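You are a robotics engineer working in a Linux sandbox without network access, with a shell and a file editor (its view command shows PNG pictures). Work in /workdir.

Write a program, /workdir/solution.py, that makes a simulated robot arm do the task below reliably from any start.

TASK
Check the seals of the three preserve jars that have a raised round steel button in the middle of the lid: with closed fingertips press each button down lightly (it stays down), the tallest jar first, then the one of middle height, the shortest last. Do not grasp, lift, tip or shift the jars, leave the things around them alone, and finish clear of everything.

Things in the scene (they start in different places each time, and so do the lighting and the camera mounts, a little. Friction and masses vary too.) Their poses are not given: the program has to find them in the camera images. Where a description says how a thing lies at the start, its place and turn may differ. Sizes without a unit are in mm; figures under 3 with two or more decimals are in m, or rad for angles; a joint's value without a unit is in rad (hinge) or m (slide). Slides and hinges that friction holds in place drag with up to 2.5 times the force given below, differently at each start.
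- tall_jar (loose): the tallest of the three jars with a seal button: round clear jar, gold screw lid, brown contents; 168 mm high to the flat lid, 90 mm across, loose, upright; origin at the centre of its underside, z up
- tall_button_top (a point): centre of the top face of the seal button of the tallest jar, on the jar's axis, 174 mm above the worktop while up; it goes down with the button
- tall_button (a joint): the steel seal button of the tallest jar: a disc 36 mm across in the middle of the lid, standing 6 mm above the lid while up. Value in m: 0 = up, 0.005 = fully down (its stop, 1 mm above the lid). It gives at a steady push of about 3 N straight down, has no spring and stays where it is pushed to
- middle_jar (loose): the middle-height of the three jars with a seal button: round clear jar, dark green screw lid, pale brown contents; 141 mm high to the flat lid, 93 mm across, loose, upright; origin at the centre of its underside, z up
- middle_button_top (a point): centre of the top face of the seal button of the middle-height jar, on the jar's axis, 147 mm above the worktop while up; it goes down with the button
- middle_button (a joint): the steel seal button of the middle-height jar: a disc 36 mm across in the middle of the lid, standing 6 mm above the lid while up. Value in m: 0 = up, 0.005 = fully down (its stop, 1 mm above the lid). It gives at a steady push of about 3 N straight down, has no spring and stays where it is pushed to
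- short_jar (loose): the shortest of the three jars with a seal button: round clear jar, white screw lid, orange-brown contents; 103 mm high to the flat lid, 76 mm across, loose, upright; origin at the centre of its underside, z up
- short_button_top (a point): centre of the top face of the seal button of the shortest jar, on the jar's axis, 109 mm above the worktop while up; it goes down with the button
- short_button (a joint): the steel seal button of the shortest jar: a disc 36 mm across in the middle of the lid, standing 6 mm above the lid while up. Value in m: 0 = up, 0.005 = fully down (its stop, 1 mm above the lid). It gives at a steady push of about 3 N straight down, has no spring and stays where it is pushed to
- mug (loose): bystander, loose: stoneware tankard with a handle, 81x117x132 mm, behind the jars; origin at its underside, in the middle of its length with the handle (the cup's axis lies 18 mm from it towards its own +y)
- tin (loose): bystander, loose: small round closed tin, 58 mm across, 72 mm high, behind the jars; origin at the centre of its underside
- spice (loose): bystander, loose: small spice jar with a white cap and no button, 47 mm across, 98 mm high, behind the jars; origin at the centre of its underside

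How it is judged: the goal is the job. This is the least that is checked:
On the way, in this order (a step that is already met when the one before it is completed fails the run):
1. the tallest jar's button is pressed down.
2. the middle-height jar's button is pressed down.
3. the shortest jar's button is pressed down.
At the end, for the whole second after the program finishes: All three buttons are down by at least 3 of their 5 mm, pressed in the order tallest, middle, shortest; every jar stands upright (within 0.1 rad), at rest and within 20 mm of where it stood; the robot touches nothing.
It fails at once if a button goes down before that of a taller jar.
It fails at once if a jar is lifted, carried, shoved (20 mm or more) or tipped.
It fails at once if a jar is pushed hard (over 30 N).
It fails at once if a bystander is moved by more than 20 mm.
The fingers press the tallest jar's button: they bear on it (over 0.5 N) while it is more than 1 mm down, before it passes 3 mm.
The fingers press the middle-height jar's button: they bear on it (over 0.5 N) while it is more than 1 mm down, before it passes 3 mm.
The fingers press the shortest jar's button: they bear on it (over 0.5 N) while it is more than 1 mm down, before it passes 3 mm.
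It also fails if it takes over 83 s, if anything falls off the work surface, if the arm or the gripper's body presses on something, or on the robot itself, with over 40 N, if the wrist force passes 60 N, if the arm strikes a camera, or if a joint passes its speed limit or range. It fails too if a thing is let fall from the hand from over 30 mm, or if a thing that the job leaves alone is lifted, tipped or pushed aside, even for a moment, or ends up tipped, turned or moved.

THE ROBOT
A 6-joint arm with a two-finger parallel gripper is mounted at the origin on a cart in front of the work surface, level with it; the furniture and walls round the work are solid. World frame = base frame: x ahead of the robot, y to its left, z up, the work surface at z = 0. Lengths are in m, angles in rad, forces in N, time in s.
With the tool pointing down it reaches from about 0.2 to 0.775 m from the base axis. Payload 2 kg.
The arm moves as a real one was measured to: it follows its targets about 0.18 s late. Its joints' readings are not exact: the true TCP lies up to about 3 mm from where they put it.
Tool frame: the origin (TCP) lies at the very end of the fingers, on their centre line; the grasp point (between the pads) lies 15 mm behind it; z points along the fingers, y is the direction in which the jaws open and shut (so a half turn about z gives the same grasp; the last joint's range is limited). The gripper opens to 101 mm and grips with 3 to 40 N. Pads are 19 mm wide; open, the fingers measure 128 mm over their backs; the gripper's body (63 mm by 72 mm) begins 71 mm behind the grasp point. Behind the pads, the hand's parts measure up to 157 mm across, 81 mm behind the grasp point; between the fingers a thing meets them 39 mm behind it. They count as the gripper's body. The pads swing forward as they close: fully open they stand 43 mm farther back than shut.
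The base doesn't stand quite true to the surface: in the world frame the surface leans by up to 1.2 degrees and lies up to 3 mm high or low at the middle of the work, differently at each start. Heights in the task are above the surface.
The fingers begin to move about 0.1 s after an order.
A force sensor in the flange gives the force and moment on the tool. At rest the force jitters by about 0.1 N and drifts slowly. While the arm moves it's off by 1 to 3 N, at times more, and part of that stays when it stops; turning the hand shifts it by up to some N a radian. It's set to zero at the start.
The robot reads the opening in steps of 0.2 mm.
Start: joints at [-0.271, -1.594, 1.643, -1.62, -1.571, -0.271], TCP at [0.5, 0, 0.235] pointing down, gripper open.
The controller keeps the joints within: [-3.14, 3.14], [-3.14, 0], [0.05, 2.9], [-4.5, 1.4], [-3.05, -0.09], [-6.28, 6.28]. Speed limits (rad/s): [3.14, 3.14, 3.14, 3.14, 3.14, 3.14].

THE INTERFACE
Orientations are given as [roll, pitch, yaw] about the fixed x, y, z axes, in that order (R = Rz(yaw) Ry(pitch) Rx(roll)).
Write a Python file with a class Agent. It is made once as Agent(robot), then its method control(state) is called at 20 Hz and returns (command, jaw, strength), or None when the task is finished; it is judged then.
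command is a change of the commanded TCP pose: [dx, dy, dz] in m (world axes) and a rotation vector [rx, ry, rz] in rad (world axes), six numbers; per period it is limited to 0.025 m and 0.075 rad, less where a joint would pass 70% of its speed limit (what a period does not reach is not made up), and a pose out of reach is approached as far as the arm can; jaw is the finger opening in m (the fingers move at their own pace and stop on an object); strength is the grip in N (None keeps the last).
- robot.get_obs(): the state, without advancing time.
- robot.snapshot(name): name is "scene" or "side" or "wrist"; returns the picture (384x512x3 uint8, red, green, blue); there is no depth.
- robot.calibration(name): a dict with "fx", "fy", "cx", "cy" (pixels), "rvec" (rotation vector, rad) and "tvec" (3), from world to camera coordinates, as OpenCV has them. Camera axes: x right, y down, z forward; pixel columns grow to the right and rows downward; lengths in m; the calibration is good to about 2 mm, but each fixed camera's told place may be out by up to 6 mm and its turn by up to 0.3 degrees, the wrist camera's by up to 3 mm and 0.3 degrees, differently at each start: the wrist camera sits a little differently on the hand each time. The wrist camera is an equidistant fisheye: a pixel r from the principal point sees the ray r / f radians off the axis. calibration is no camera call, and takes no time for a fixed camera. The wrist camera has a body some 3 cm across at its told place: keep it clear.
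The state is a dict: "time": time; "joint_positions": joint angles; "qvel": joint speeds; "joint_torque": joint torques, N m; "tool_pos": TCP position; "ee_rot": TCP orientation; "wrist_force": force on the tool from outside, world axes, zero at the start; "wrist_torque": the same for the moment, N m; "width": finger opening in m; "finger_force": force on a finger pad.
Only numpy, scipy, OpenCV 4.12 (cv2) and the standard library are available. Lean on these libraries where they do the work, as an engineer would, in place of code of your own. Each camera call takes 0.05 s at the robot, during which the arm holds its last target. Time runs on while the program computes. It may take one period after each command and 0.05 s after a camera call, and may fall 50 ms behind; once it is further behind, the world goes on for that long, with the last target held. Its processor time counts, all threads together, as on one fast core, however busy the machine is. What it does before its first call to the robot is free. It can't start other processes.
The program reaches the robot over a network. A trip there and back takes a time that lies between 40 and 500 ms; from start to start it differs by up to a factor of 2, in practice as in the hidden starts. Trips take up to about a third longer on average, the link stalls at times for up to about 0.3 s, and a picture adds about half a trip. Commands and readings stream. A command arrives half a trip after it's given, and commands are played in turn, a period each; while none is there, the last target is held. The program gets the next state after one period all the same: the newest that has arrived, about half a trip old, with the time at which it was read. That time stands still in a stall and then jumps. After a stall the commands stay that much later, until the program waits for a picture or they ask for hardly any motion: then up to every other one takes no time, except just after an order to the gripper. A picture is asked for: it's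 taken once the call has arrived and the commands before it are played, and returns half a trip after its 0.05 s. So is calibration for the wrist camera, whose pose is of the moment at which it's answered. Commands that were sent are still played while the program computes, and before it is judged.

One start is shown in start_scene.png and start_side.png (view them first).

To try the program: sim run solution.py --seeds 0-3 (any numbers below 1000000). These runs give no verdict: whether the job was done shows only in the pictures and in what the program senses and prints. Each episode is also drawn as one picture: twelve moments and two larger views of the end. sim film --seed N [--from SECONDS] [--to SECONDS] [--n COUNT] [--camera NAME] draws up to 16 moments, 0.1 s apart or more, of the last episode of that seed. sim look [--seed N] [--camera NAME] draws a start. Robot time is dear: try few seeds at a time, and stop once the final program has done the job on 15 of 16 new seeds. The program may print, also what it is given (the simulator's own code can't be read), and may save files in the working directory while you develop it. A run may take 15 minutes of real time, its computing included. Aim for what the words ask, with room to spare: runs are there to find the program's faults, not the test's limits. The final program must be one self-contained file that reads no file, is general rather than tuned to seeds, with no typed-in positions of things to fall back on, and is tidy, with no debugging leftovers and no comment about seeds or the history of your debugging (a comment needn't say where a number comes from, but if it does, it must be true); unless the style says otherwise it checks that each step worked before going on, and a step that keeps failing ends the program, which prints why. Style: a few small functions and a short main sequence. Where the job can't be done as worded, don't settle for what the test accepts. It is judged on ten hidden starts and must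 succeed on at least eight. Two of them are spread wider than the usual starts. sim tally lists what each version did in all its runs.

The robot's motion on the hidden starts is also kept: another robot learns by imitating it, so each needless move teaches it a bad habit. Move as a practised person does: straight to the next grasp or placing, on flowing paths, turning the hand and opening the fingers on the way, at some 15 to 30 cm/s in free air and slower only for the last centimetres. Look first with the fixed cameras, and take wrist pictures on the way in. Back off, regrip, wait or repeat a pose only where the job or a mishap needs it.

View /workdir/start_scene.png

View /workdir/start_side.png

```bash
cd /workdir; ls -la; sim --help; sim run --help; sim look --help; sim film --help; nproc; python3 -c "import cv2, scipy, numpy; print(cv2.__version__, scipy.__version__, numpy.__version__)"
```

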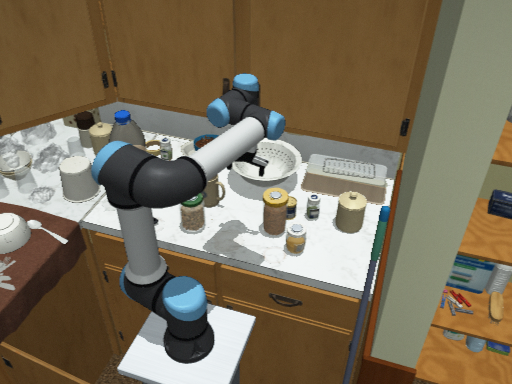

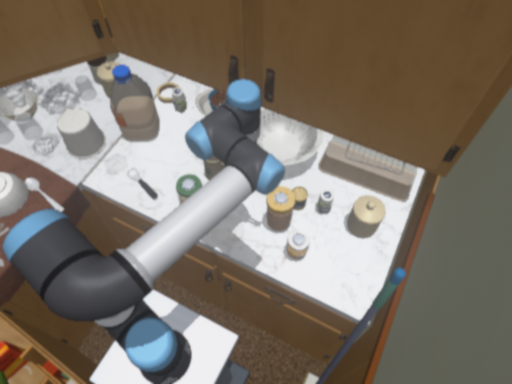

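```text
total 520
drwxr-xr-x  3 agent agent   4096 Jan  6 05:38 .
drwxr-xr-x 23 root  root    4096 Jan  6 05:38 ..
drwxr-xr-x  2 agent agent   4096 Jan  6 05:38 pics
-rw-r--r--  1 agent agent 299670 Jan  1  1970 start_scene.png
-rw-r--r--  1 agent agent 213563 Jan  1  1970 start_side.png
usage: sim [-h] {run,look,film,tally} ...

positional arguments:
  {run,look,film,tally}

options:
  -h, --help            show this help message and exit
usage: sim run [-h] [--seeds SEEDS] [--film] program

positional arguments:
  program

options:
  -h, --help     show this help message and exit
  --seeds SEEDS
  --film
usage: sim look [-h] [--seed SEED] [--camera CAMERA]

options:
  -h, --help       show this help message and exit
  --seed SEED
  --camera CAMERA
usage: sim film [-h] [--seed SEED] [--from START] [--to STOP] [--n N]
                [--camera CAMERA]

options:
  -h, --help       show this help message and exit
  --seed SEED
  --from START
  --to STOP
  --n N
  --camera CAMERA
4
4.12.0 1.16.1 2.3.5
```

```bash
cd /workdir; for s in 0 1 2; do sim look --seed $s; done; sim look --seed 0 --camera wrist; ls -la pics; sim tally
```

```text
picture: /workdir/pics/look_1.png
picture: /workdir/pics/look_2.png
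picture: /workdir/pics/look_3.png
picture: /workdir/pics/look_4.png
total 1100
drwxr-xr-x 2 agent agent   4096 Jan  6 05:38 .
drwxr-xr-x 3 agent agent   4096 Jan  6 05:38 ..
-rw-r--r-- 1 agent agent 293197 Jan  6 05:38 look_1.png
-rw-r--r-- 1 agent agent 297285 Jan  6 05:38 look_2.png
-rw-r--r-- 1 agent agent 302273 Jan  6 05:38 look_3.png
-rw-r--r-- 1 agent agent 220781 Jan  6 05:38 look_4.png
no runs yet
```

View /workdir/pics/look_1.png

View /workdir/pics/look_2.png

View /workdir/pics/look_3.png

View /workdir/pics/look_4.png

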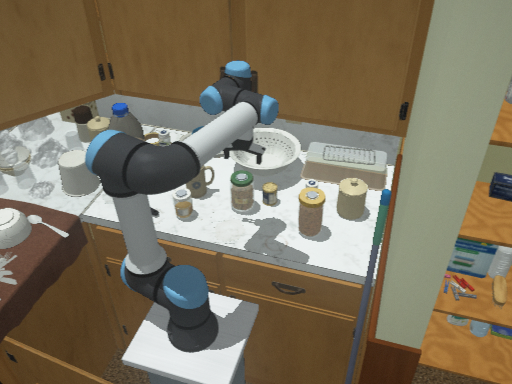

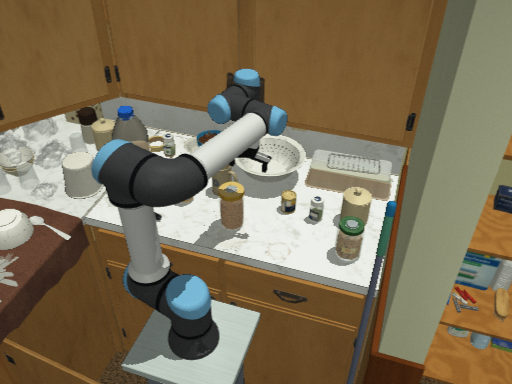

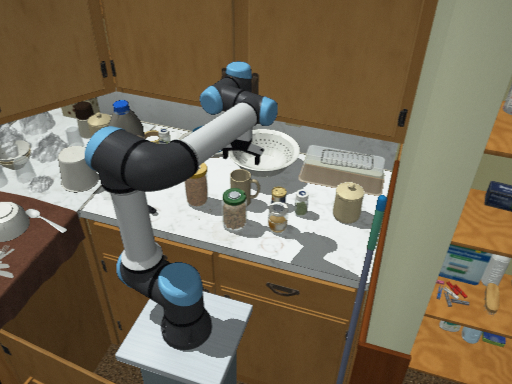

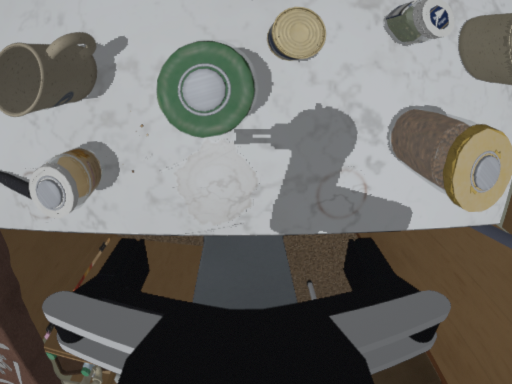

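```bash
cd /workdir; mkdir -p dev data; cat > dev/grab.py <<'E'
import pickle, time, os, numpy as np
class Agent:
    def __init__(s, robot):
        s.r=robot
    def control(s, st):
        d={'state':st}
        for n in ('scene','side','wrist'):
            d[n]=(s.r.snapshot(n), s.r.calibration(n))
            print(n, s.r.get_obs()['time'], d[n][1])
        print(st)
        k=len(os.listdir('/workdir/data'))
        pickle.dump(d, open('/workdir/data/start_%03d.pkl'%k,'wb'))
        print('saved',k)
        return None
E
time sim run dev/grab.py --seeds 0-3; ls data pics
```

```text
seed 0: ran (4.01 s)
  peaks (forces smoothed over 0.04 s; joint_speed as a share of its limit): {'wrist_N': 0.02, 'joint_speed': 0.0}
  printed:
    scene 0.5083 {'fx': 507.5682620428354, 'fy': 507.5682620428354, 'cx': 248.09384235799348, 'cy': 188.4264986948861, 'rvec': array([ 1.87194714, -1.39328633,  0.61837862]), 'tvec': array([-0.16361893,  0.42241988,  1.5190866 ])}
    side 1.2417 {'fx': 410.8252591928008, 'fy': 410.8252591928008, 'cx': 253.51817554383246, 'cy': 189.90604163111112, 'rvec': array([ 2.22980046, -1.4192527 ,  0.36869609]), 'tvec': array([-0.23318586,  0.48860711,  1.16998376])}
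    wrist 2.4083 {'fx': 313.9433607622497, 'fy': 313.9433607622497, 'cx': 248.32556221233685, 'cy': 192.49242620454308, 'rvec': array([-2.00880283,  2.00998363,  0.39301336]), 'tvec': array([-0.0018707 ,  0.38704281,  0.59861928])}
    {'time': 0.0, 'joint_positions': array([-0.271308, -1.5939  ,  1.643412, -1.6203  , -1.5708  , -0.27132 ]), 'qvel': array([ 0.0013926 , -0.00081853, -0.00275582, -0.00090863, -0.00228892,
            0.00016499]), 'joint_torque': array([-2.70110795e-01, -2.14169950e+01, -2.25204695e+01, -2.42360509e+00,
           -3.15219974e-02,  6.50527958e-03]), 'tool_pos': array([4.99989263e-01, 5.96030595e-06, 2.34987969e-01]), 'ee_rot': array([3.14159135e+00, 9.00661524e-06, 1.20000094e-05]), 'wrist_force': array([0., 0., 0.]), 'wrist_torque': array([-3.16337642e-05, -4.45097168e-04,  2.69243906e-04]), 'finger_force': 0.0, 'width': 0.10089000000000001}
    saved 3
seed 1: ran (2.78 s)
  peaks (forces smoothed over 0.04 s; joint_speed as a share of its limit): {'wrist_N': 0.02, 'joint_speed': 0.0}
  printed:
    scene 0.275 {'fx': 507.5682620428354, 'fy': 507.5682620428354, 'cx': 248.09384235799348, 'cy': 188.4264986948861, 'rvec': array([ 1.90903189, -1.37088615,  0.63049531]), 'tvec': array([-0.16027748,  0.44886962,  1.50555366])}
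    side 0.7 {'fx': 410.8252591928008, 'fy': 410.8252591928008, 'cx': 253.51817554383246, 'cy': 189.90604163111112, 'rvec': array([ 2.27764175, -1.43547839,  0.35233057]), 'tvec': array([-0.2468743 ,  0.48354668,  1.19884662])}
    wrist 1.3583 {'fx': 313.9433607622497, 'fy': 313.9433607622497, 'cx': 248.32556221233685, 'cy': 192.49242620454308, 'rvec': array([-2.00880214,  2.00998354,  0.39301258]), 'tvec': array([-0.00187078,  0.38704256,  0.59862016])}
    {'time': 0.0, 'joint_positions': array([-0.271296, -1.5939  ,  1.6434  , -1.6203  , -1.5708  , -0.271296]), 'qvel': array([-0.00041837,  0.00063563, -0.00280237, -0.00014125,  0.00289209,
            0.00239962]), 'joint_torque': array([-1.21712396e-01, -2.09177713e+01, -2.25441437e+01, -2.44216449e+00,
            1.37201740e-02,  1.50155975e-02]), 'tool_pos': array([4.99993342e-01, 1.08253483e-05, 2.34993867e-01]), 'ee_rot': array([ 3.14158813e+00, -2.55450898e-06, -9.69890834e-13]), 'wrist_force': array([0., 0., 0.]), 'wrist_torque': array([0.00515893, 0.00343909, 0.00194394]), 'finger_force': 0.0, 'width': 0.10089000000000001}
    saved 0
seed 2: ran (3.24 s)
  peaks (forces smoothed over 0.04 s; joint_speed as a share of its limit): {'wrist_N': 0.02, 'joint_speed': 0.0}
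  printed:
    scene 0.3667 {'fx': 507.5682620428354, 'fy': 507.5682620428354, 'cx': 248.09384235799348, 'cy': 188.4264986948861, 'rvec': array([ 1.89407287, -1.36015074,  0.63756938]), 'tvec': array([-0.17685065,  0.41852917,  1.52389918])}
    side 0.8917 {'fx': 410.8252591928008, 'fy': 410.8252591928008, 'cx': 253.51817554383246, 'cy': 189.90604163111112, 'rvec': array([ 2.24329481, -1.36783788,  0.36459856]), 'tvec': array([-0.23768526,  0.51376236,  1.1711714 ])}
    wrist 1.775 {'fx': 313.9433607622497, 'fy': 313.9433607622497, 'cx': 248.32556221233685, 'cy': 192.49242620454308, 'rvec': array([-2.00880281,  2.00998365,  0.3930132 ]), 'tvec': array([-0.00187223,  0.38704115,  0.59862147])}
    {'time': 0.0, 'joint_positions': array([-0.271284, -1.5939  ,  1.643412, -1.6203  , -1.570812, -0.271284]), 'qvel': array([-0.00083167, -0.00105499,  0.00207798,  0.00052995,  0.0018563 ,
           -0.00227015]), 'joint_torque': array([-3.02937759e-01, -2.15776164e+01, -2.25101303e+01, -2.41848751e+00,
           -3.66557533e-02, -1.16921109e-02]), 'tool_pos': array([4.99988190e-01, 1.41044456e-05, 2.34987969e-01]), 'ee_rot': array([ 3.14157978e+00,  1.22221925e-05, -1.33890676e-11]), 'wrist_force': array([0., 0., 0.]), 'wrist_torque': array([-7.91954175e-05,  7.49479713e-04,  5.65177744e-04]), 'finger_force': 0.0, 'width': 0.10089000000000001}
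    saved 1
seed 3: ran (3.22 s)
  peaks (forces smoothed over 0.04 s; joint_speed as a share of its limit): {'wrist_N': 0.02, 'joint_speed': 0.0}
  printed:
    scene 0.3833 {'fx': 507.5682620428354, 'fy': 507.5682620428354, 'cx': 248.09384235799348, 'cy': 188.4264986948861, 'rvec': array([ 1.91529599, -1.31460799,  0.66851386]), 'tvec': array([-0.17155171,  0.42033708,  1.50998152])}
    side 0.8917 {'fx': 410.8252591928008, 'fy': 410.8252591928008, 'cx': 253.51817554383246, 'cy': 189.90604163111112, 'rvec': array([ 2.27862711, -1.3183918 ,  0.41404277]), 'tvec': array([-0.26247681,  0.47404116,  1.16914504])}
    wrist 1.7667 {'fx': 313.9433607622497, 'fy': 313.9433607622497, 'cx': 248.32556221233685, 'cy': 192.49242620454308, 'rvec': array([-2.00880283,  2.00998369,  0.39301315]), 'tvec': array([-0.00187131,  0.38704251,  0.59861957])}
    {'time': 0.0, 'joint_positions': array([-0.271296, -1.5939  ,  1.6434  , -1.6203  , -1.570788, -0.271296]), 'qvel': array([-0.00118084,  0.00154558, -0.00079671,  0.00254619, -0.00115864,
           -0.0016315 ]), 'joint_torque': array([ 4.61937416e-02, -2.23478277e+01, -2.24623285e+01, -2.36928957e+00,
           -2.30330287e-02, -2.27205203e-03]), 'tool_pos': array([4.99994415e-01, 1.46809380e-05, 2.34993867e-01]), 'ee_rot': array([-3.14158562e+00, -5.77027209e-06, -5.01332309e-12]), 'wrist_force': array([0., 0., 0.]), 'wrist_torque': array([-0.00406134,  0.00063612,  0.00309606]), 'finger_force': 0.0, 'width': 0.10089000000000001}
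    saved 2
4 run
data:
start_000.pkl
start_001.pkl
start_002.pkl
start_003.pkl

pics:
look_1.png
look_2.png
look_3.png
look_4.png

real	0m5.851s
user	0m0.021s
sys	0m0.008s
```

```bash
cd /workdir; cat > dev/show.py <<'E'
import pickle,cv2,numpy as np,glob
rows=[]
for f in sorted(glob.glob('data/start_*.pkl')):
    d=pickle.load(open(f,'rb'))
    rows.append(np.hstack([d[n][0] for n in ('scene','side','wrist')]))
cv2.imwrite('pics/all.png',np.vstack(rows)[...,::-1])
for n in ('scene','side','wrist'):
    c=d[n][1];R=cv2.Rodrigues(c['rvec'])[0];print(n,-R.T@c['tvec'],R)
E
python3 dev/show.py
```

View /workdir/pics/all.png

```text
scene [-0.80217786 -0.47713319  1.28128389] [[ 0.3035107  -0.95211573 -0.03683612]
 [-0.61142703 -0.16496592 -0.77391422]
 [ 0.7307792   0.25741384 -0.63221822]]
side [-0.05888892 -0.31944886  1.24758129] [[ 0.42932127 -0.90283292 -0.0239991 ]
 [-0.77699779 -0.35567681 -0.51939239]
 [ 0.46038862  0.24163345 -0.8541988 ]]
wrist [ 0.58421069 -0.001961    0.40846629] [[-4.92897330e-04 -9.99999761e-01  4.83909843e-04]
 [-9.26168812e-01  6.38992868e-04  3.77108636e-01]
 [-3.77108855e-01 -2.62306365e-04 -9.26168906e-01]]
```

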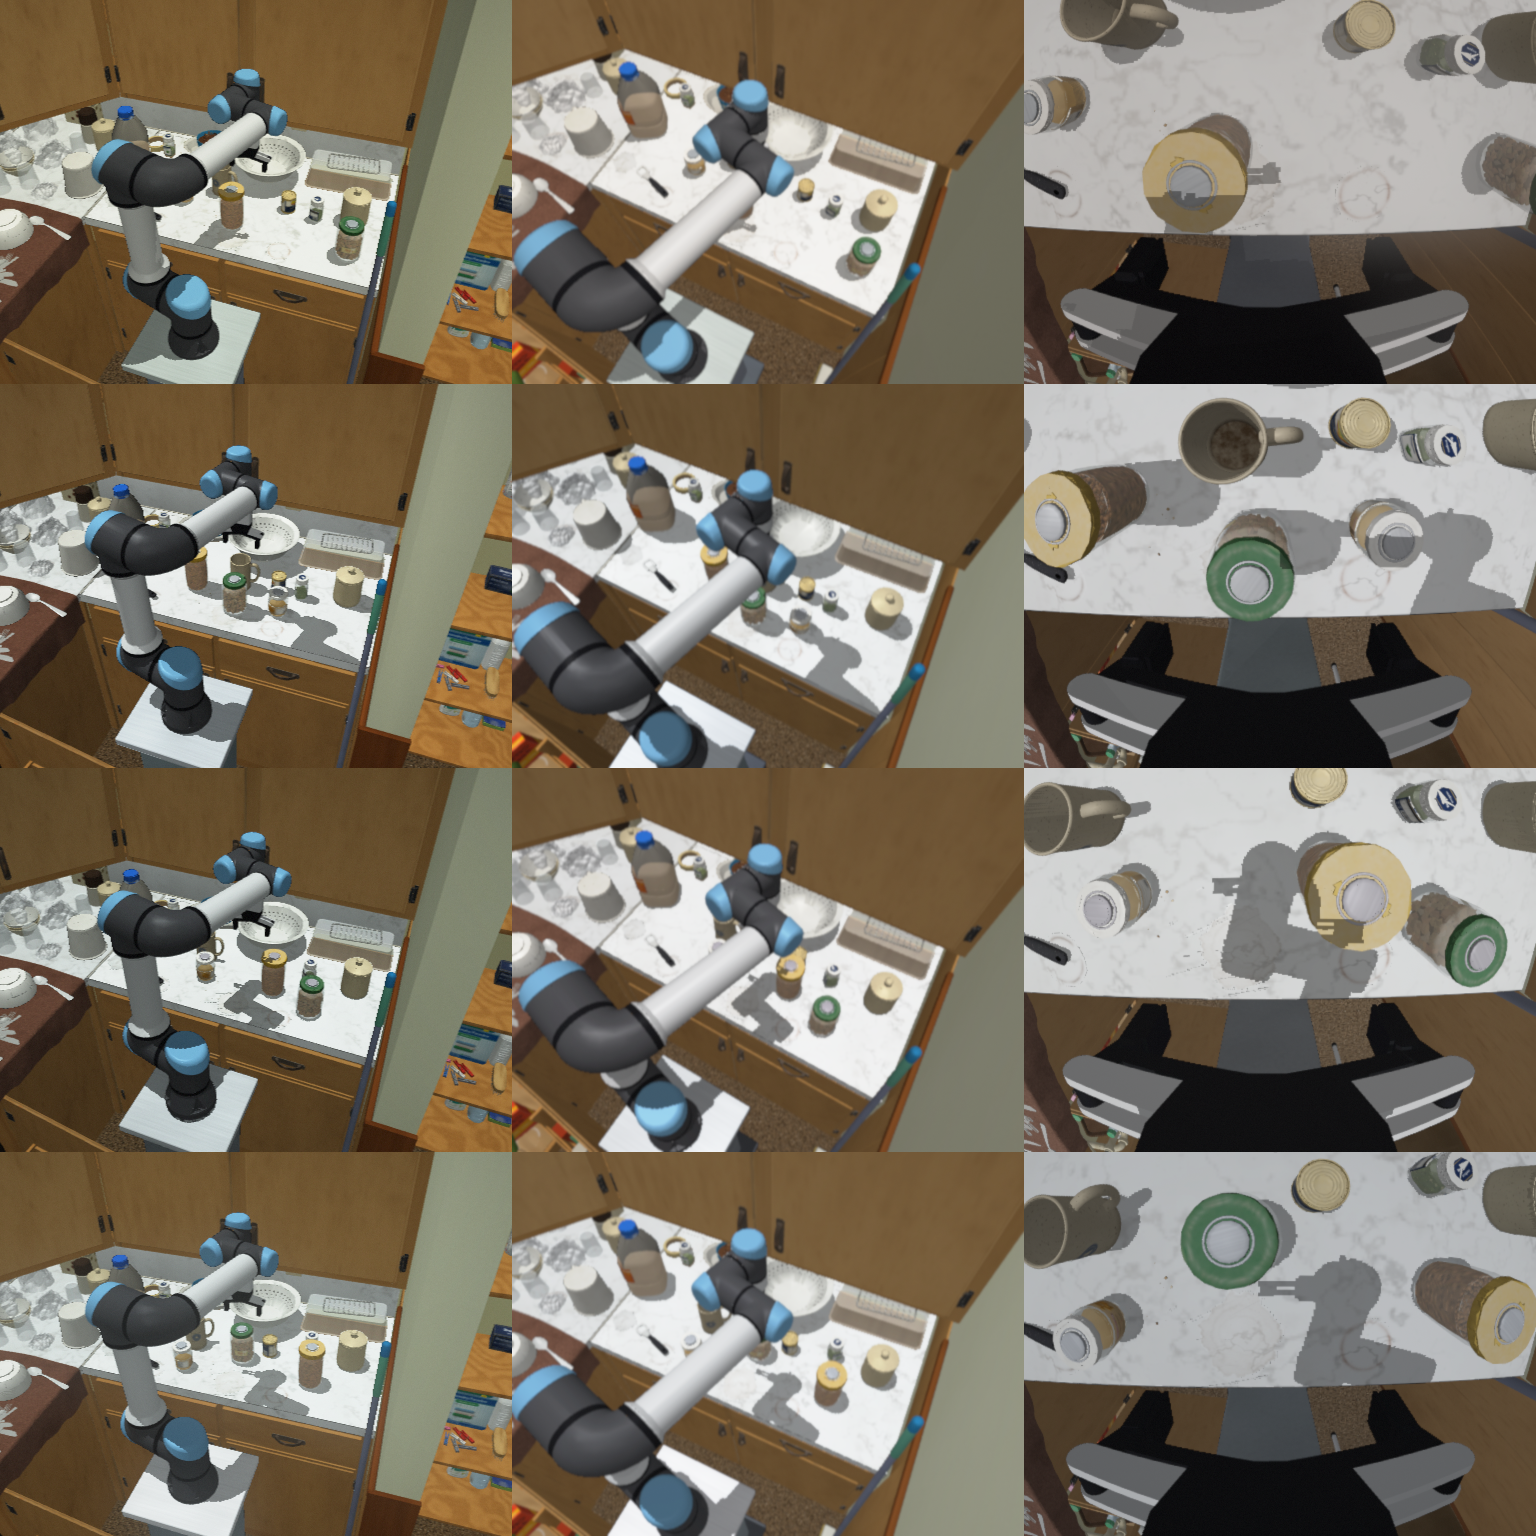

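```bash
cd /workdir; cat > dev/rect.py <<'E'
import pickle,cv2,numpy as np,glob
def project(c,P,fish):
    R=cv2.Rodrigues(c['rvec'])[0];p=P@R.T+c['tvec']
    if fish:
        r=np.hypot(p[...,0],p[...,1]);k=np.arctan2(r,p[...,2])/np.maximum(r,1e-9)
    else:k=1/p[...,2]
    return (c['cx']+c['fx']*p[...,0]*k).astype('f4'),(c['cy']+c['fy']*p[...,1]*k).astype('f4')
def rect(d,n,h,s=0.0015):
    X,Y=np.meshgrid(np.arange(.72,.3,-s),np.arange(.35,-.5,-s),indexing='ij')
    u,v=project(d[n][1],np.dstack([X,Y,X*0+h]),n=='wrist')
    return cv2.remap(d[n][0],u,v,cv2.INTER_CUBIC)
if __name__=='__main__':
    rows=[]
    for f in sorted(glob.glob('data/start_*.pkl')):
        d=pickle.load(open(f,'rb'))
        rows.append(np.hstack([rect(d,n,.106) for n in ('scene','side','wrist')]))
    cv2.imwrite('pics/all.png',np.vstack(rows)[...,::-1])
    d=pickle.load(open('data/start_001.pkl','rb'));e=pickle.load(open('data/start_002.pkl','rb'))
    cv2.imwrite('pics/z.png',cv2.resize(np.vstack([d['wrist'][0][:250],e['wrist'][0][:250]]),None,fx=3,fy=3,interpolation=cv2.INTER_CUBIC)[...,::-1])
E
python3 dev/rect.py
```

View /workdir/pics/all.png

View /workdir/pics/z.png

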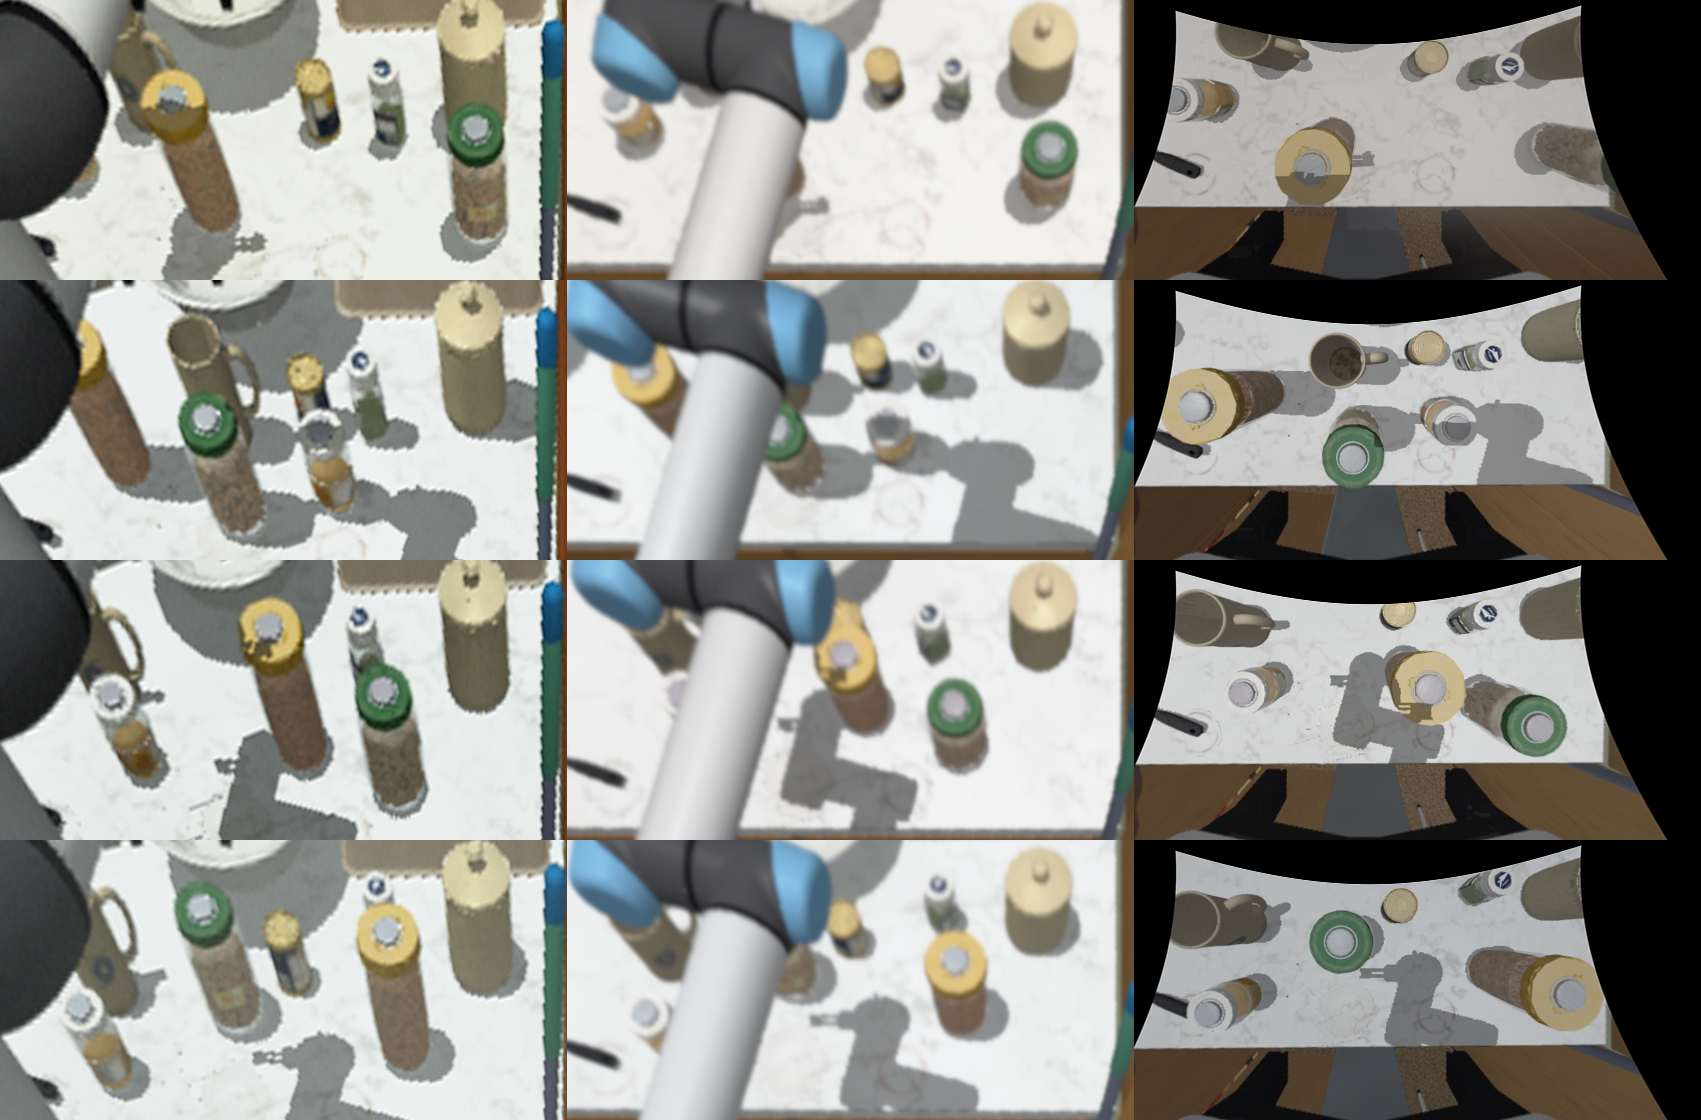

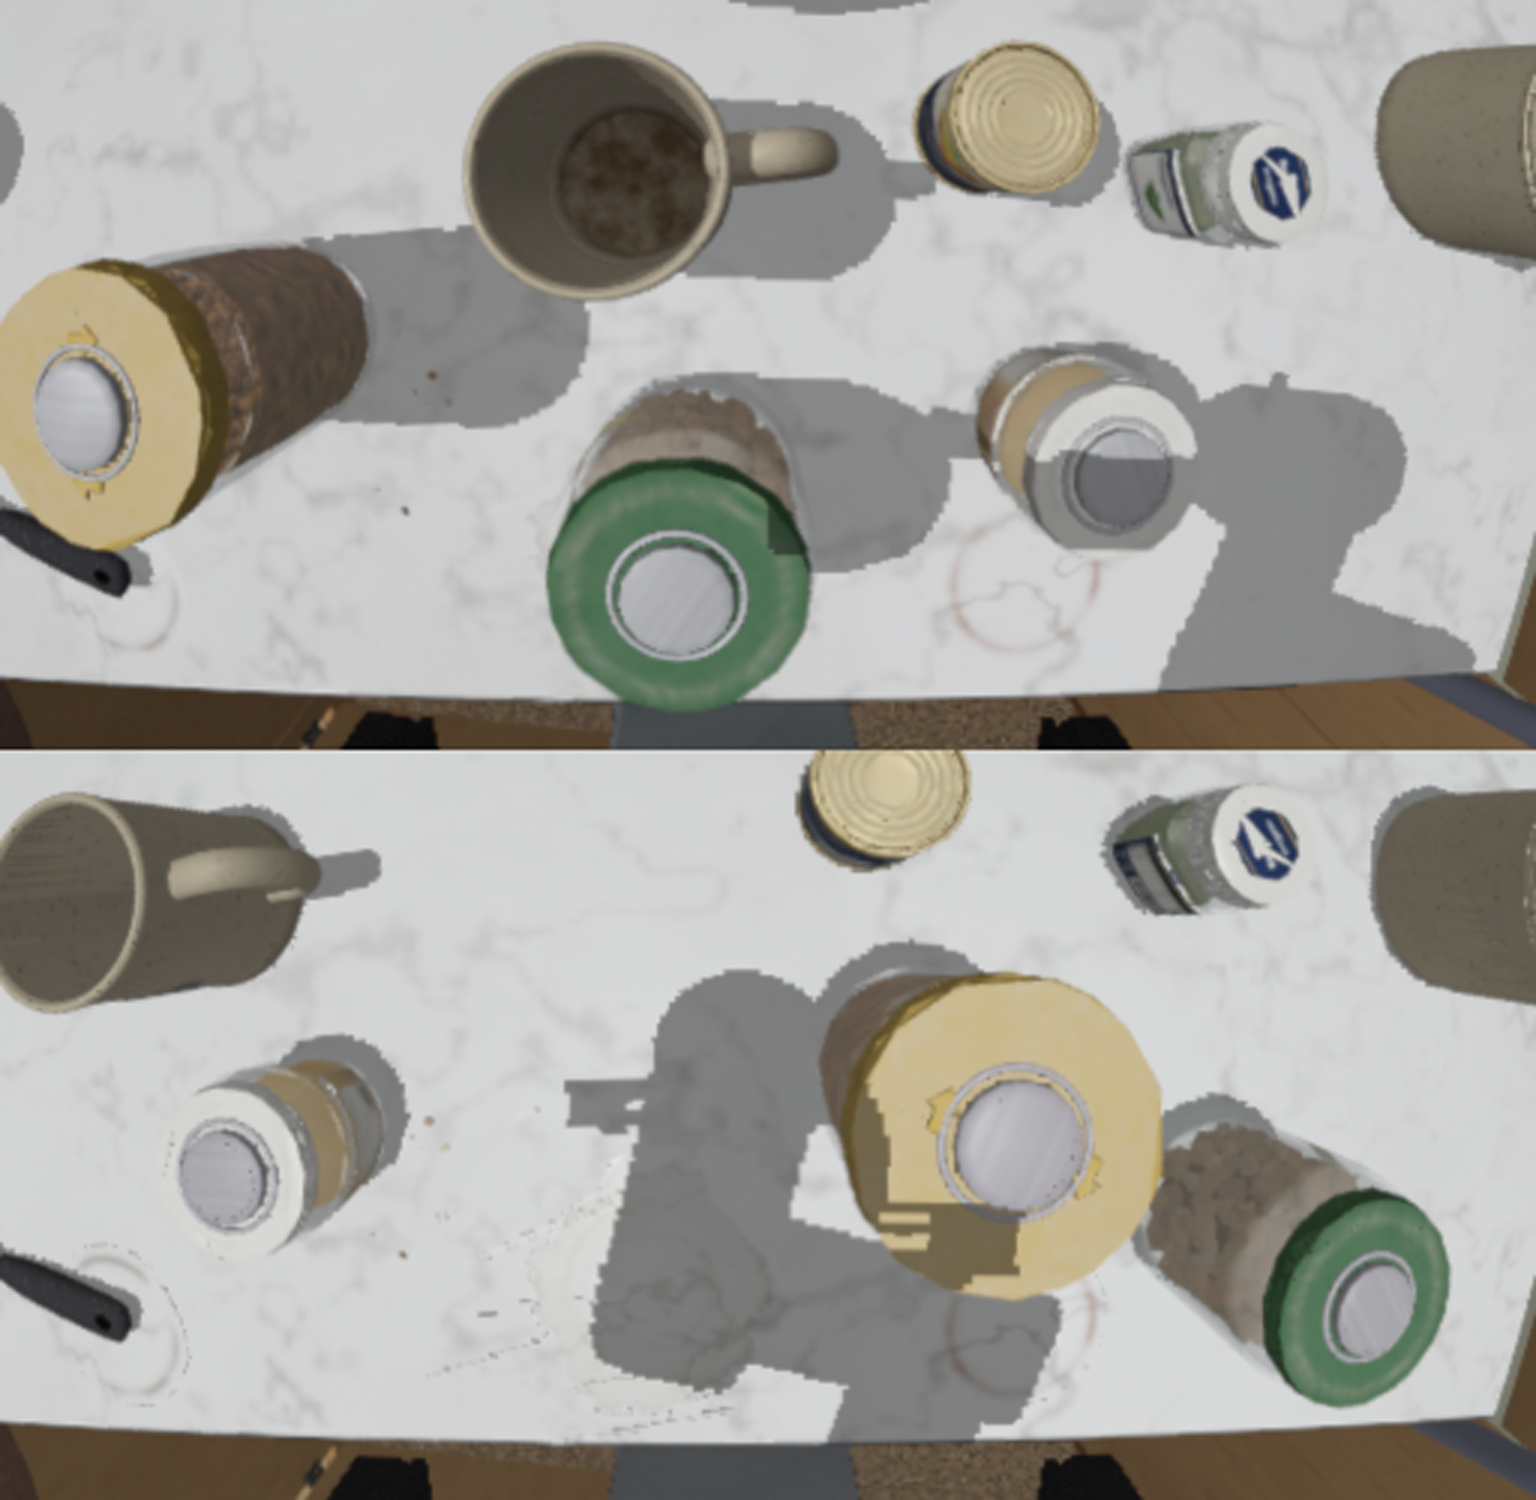

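```bash
cd /workdir; cat > dev/chroma.py <<'E'
import pickle,cv2,numpy as np,glob,sys
sys.path.insert(0,'dev')
from rect import *
rows=[]
for f in sorted(glob.glob('data/start_*.pkl')):
    d=pickle.load(open(f,'rb'));row=[]
    for n in ('scene','side','wrist'):
        im=rect(d,n,.106).astype('f4')+4
        L=np.log(im); g=L.mean(2)
        m=g>np.percentile(g,60); w=np.median(L[m],0); print(n,np.exp(w))
        L=L-w
        row.append(np.clip(128+1500*(L[...,2]-.5*(L[...,0]+L[...,1])),0,255))
    rows.append(np.hstack(row))
cv2.imwrite('pics/all.png',np.vstack(rows))
# radial profiles
def prof(d,n,h,c):
    r=np.arange(0,.056,.001)[:,None];a=np.linspace(0,6.28,90)[None]
    P=np.dstack([c[0]+r*np.cos(a),c[1]+r*np.sin(a),0*r*a+h]);u,v=project(d[n][1],P,n=='wrist')
    return np.median(cv2.remap(d[n][0],u,v,1),1)
def back(c,uv,h):
    x=(np.array(uv)-[c['cx'],c['cy']])/c['fx'];t=np.hypot(*x);ray=np.r_[x/t*np.sin(t),np.cos(t)]
    R=cv2.Rodrigues(c['rvec'])[0];o=-R.T@c['tvec'];ray=R.T@ray;return o+ray*(h-o[2])/ray[2]
d=pickle.load(open('data/start_001.pkl','rb'));e=pickle.load(open('data/start_002.pkl','rb'))
o=[]
for dd,uv,h in ((e,(1016/3-.33,389/3-.33),.168),(d,(677/3-.33,595/3-.33),.141),(e,(231/3-.33,421/3-.33),.103)):
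    c=back(dd['wrist'][1],uv,h);print(c);o.append(prof(dd,'wrist',h,c))
for i,r in enumerate(np.hstack(o)):print(i,r.astype(int))
E
python3 dev/chroma.py
```

View /workdir/pics/all.png

```text
scene [237.99995 240.00003 234.00005]
side [243.99995 243.00003 240.00003]
wrist [189.99998 187.      185.00002]
scene [237.99995 241.00002 240.00003]
side [239.00005 241.00002 241.00002]
wrist [204.99998 205.99998 205.99998]
scene [236.00002 241.00002 239.00005]
side [242.00002 243.00003 243.00003]
wrist [212.00003 213.99998 213.00003]
scene [236.99997 242.00002 240.00003]
side [240.00003 242.00002 243.00003]
wrist [181.99998 185.00002 185.99998]
[ 0.54044786 -0.07359732  0.168     ]
[0.46979596 0.01930357 0.141     ]
[0.52218154 0.18637111 0.103     ]
0 [185 183 189 173 175 178 177 175 181]
1 [185 183 188 173 174 178 177 175 180]
2 [184 183 188 172 174 177 177 175 181]
3 [184 182 187 172 174 177 177 176 181]
4 [184 182 188 173 174 177 177 175 181]
5 [183 181 187 173 174 178 176 173 179]
6 [183 181 187 172 174 177 175 172 178]
7 [182 180 186 172 174 177 175 173 178]
8 [182 180 186 172 174 177 173 172 177]
9 [181 180 185 172 174 178 173 171 176]
10 [181 179 185 172 174 177 172 170 176]
11 [180 179 184 172 174 177 171 169 175]
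12 [180 178 183 171 173 176 170 168 174]
13 [178 176 181 172 173 177 167 166 171]
14 [175 173 178 171 172 176 166 164 169]
15 [173 172 177 169 170 173 166 164 167]
16 [167 165 171 166 168 171 170 168 173]
17 [171 166 157 152 153 156 171 170 175]
18 [171 166 150 109 118 114 171 169 174]
19 [174 168 155 110 127 115 171 170 174]
20 [173 169 158 143 148 148 174 173 177]
21 [178 173 153 155 158 159 176 176 177]
22 [187 178 148 133 142 138 185 184 185]
23 [197 179 142  86 115  92 203 203 200]
24 [200 184 141  79 114  86 211 210 207]
25 [201 184 140  78 113  85 212 211 208]
26 [201 185 141  78 113  85 213 213 210]
27 [201 185 142  78 113  85 214 214 210]
28 [201 184 142  78 113  85 214 213 210]
29 [201 184 141  79 113  86 213 213 210]
30 [201 185 141  82 115  87 212 212 208]
31 [201 185 143  86 117  91 211 210 207]
32 [201 184 143  93 119  95 208 207 204]
33 [201 184 143  98 123 100 201 201 199]
34 [201 184 142 101 124 101 205 206 204]
35 [201 184 142  98 123  99 207 208 207]
36 [200 184 142  93 120  95 207 208 208]
37 [200 184 142  87 117  91 208 210 209]
38 [200 184 143  83 115  87 208 210 209]
39 [200 184 143  79 112  83 208 210 209]
40 [200 184 143  79 108  81 209 210 210]
41 [200 184 142  75  99  79 209 210 210]
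42 [197 180 137  85  94  88 209 210 210]
43 [179 160 115 123 128 123 209 210 210]
44 [173 158 127 138 137 137 209 210 210]
45 [151 145 129 152 145 139 209 210 210]
46 [134 133 129 152 143 136 209 210 210]
47 [133 131 130 150 139 137 209 210 210]
48 [129 129 129 146 136 134 209 210 210]
49 [127 128 128 145 136 133 209 211 210]
50 [127 129 129 142 134 133 209 211 210]
51 [128 131 130 136 132 133 209 211 210]
52 [129 132 131 133 133 133 209 211 210]
53 [128 129 128 133 133 134 210 211 211]
54 [133 133 132 133 134 134 210 211 211]
55 [130 133 132 133 134 134 210 211 211]
[ WARN:0@0.208] global loadsave.cpp:1063 imwrite_ Unsupported depth image for selected encoder is fallbacked to CV_8U.
```

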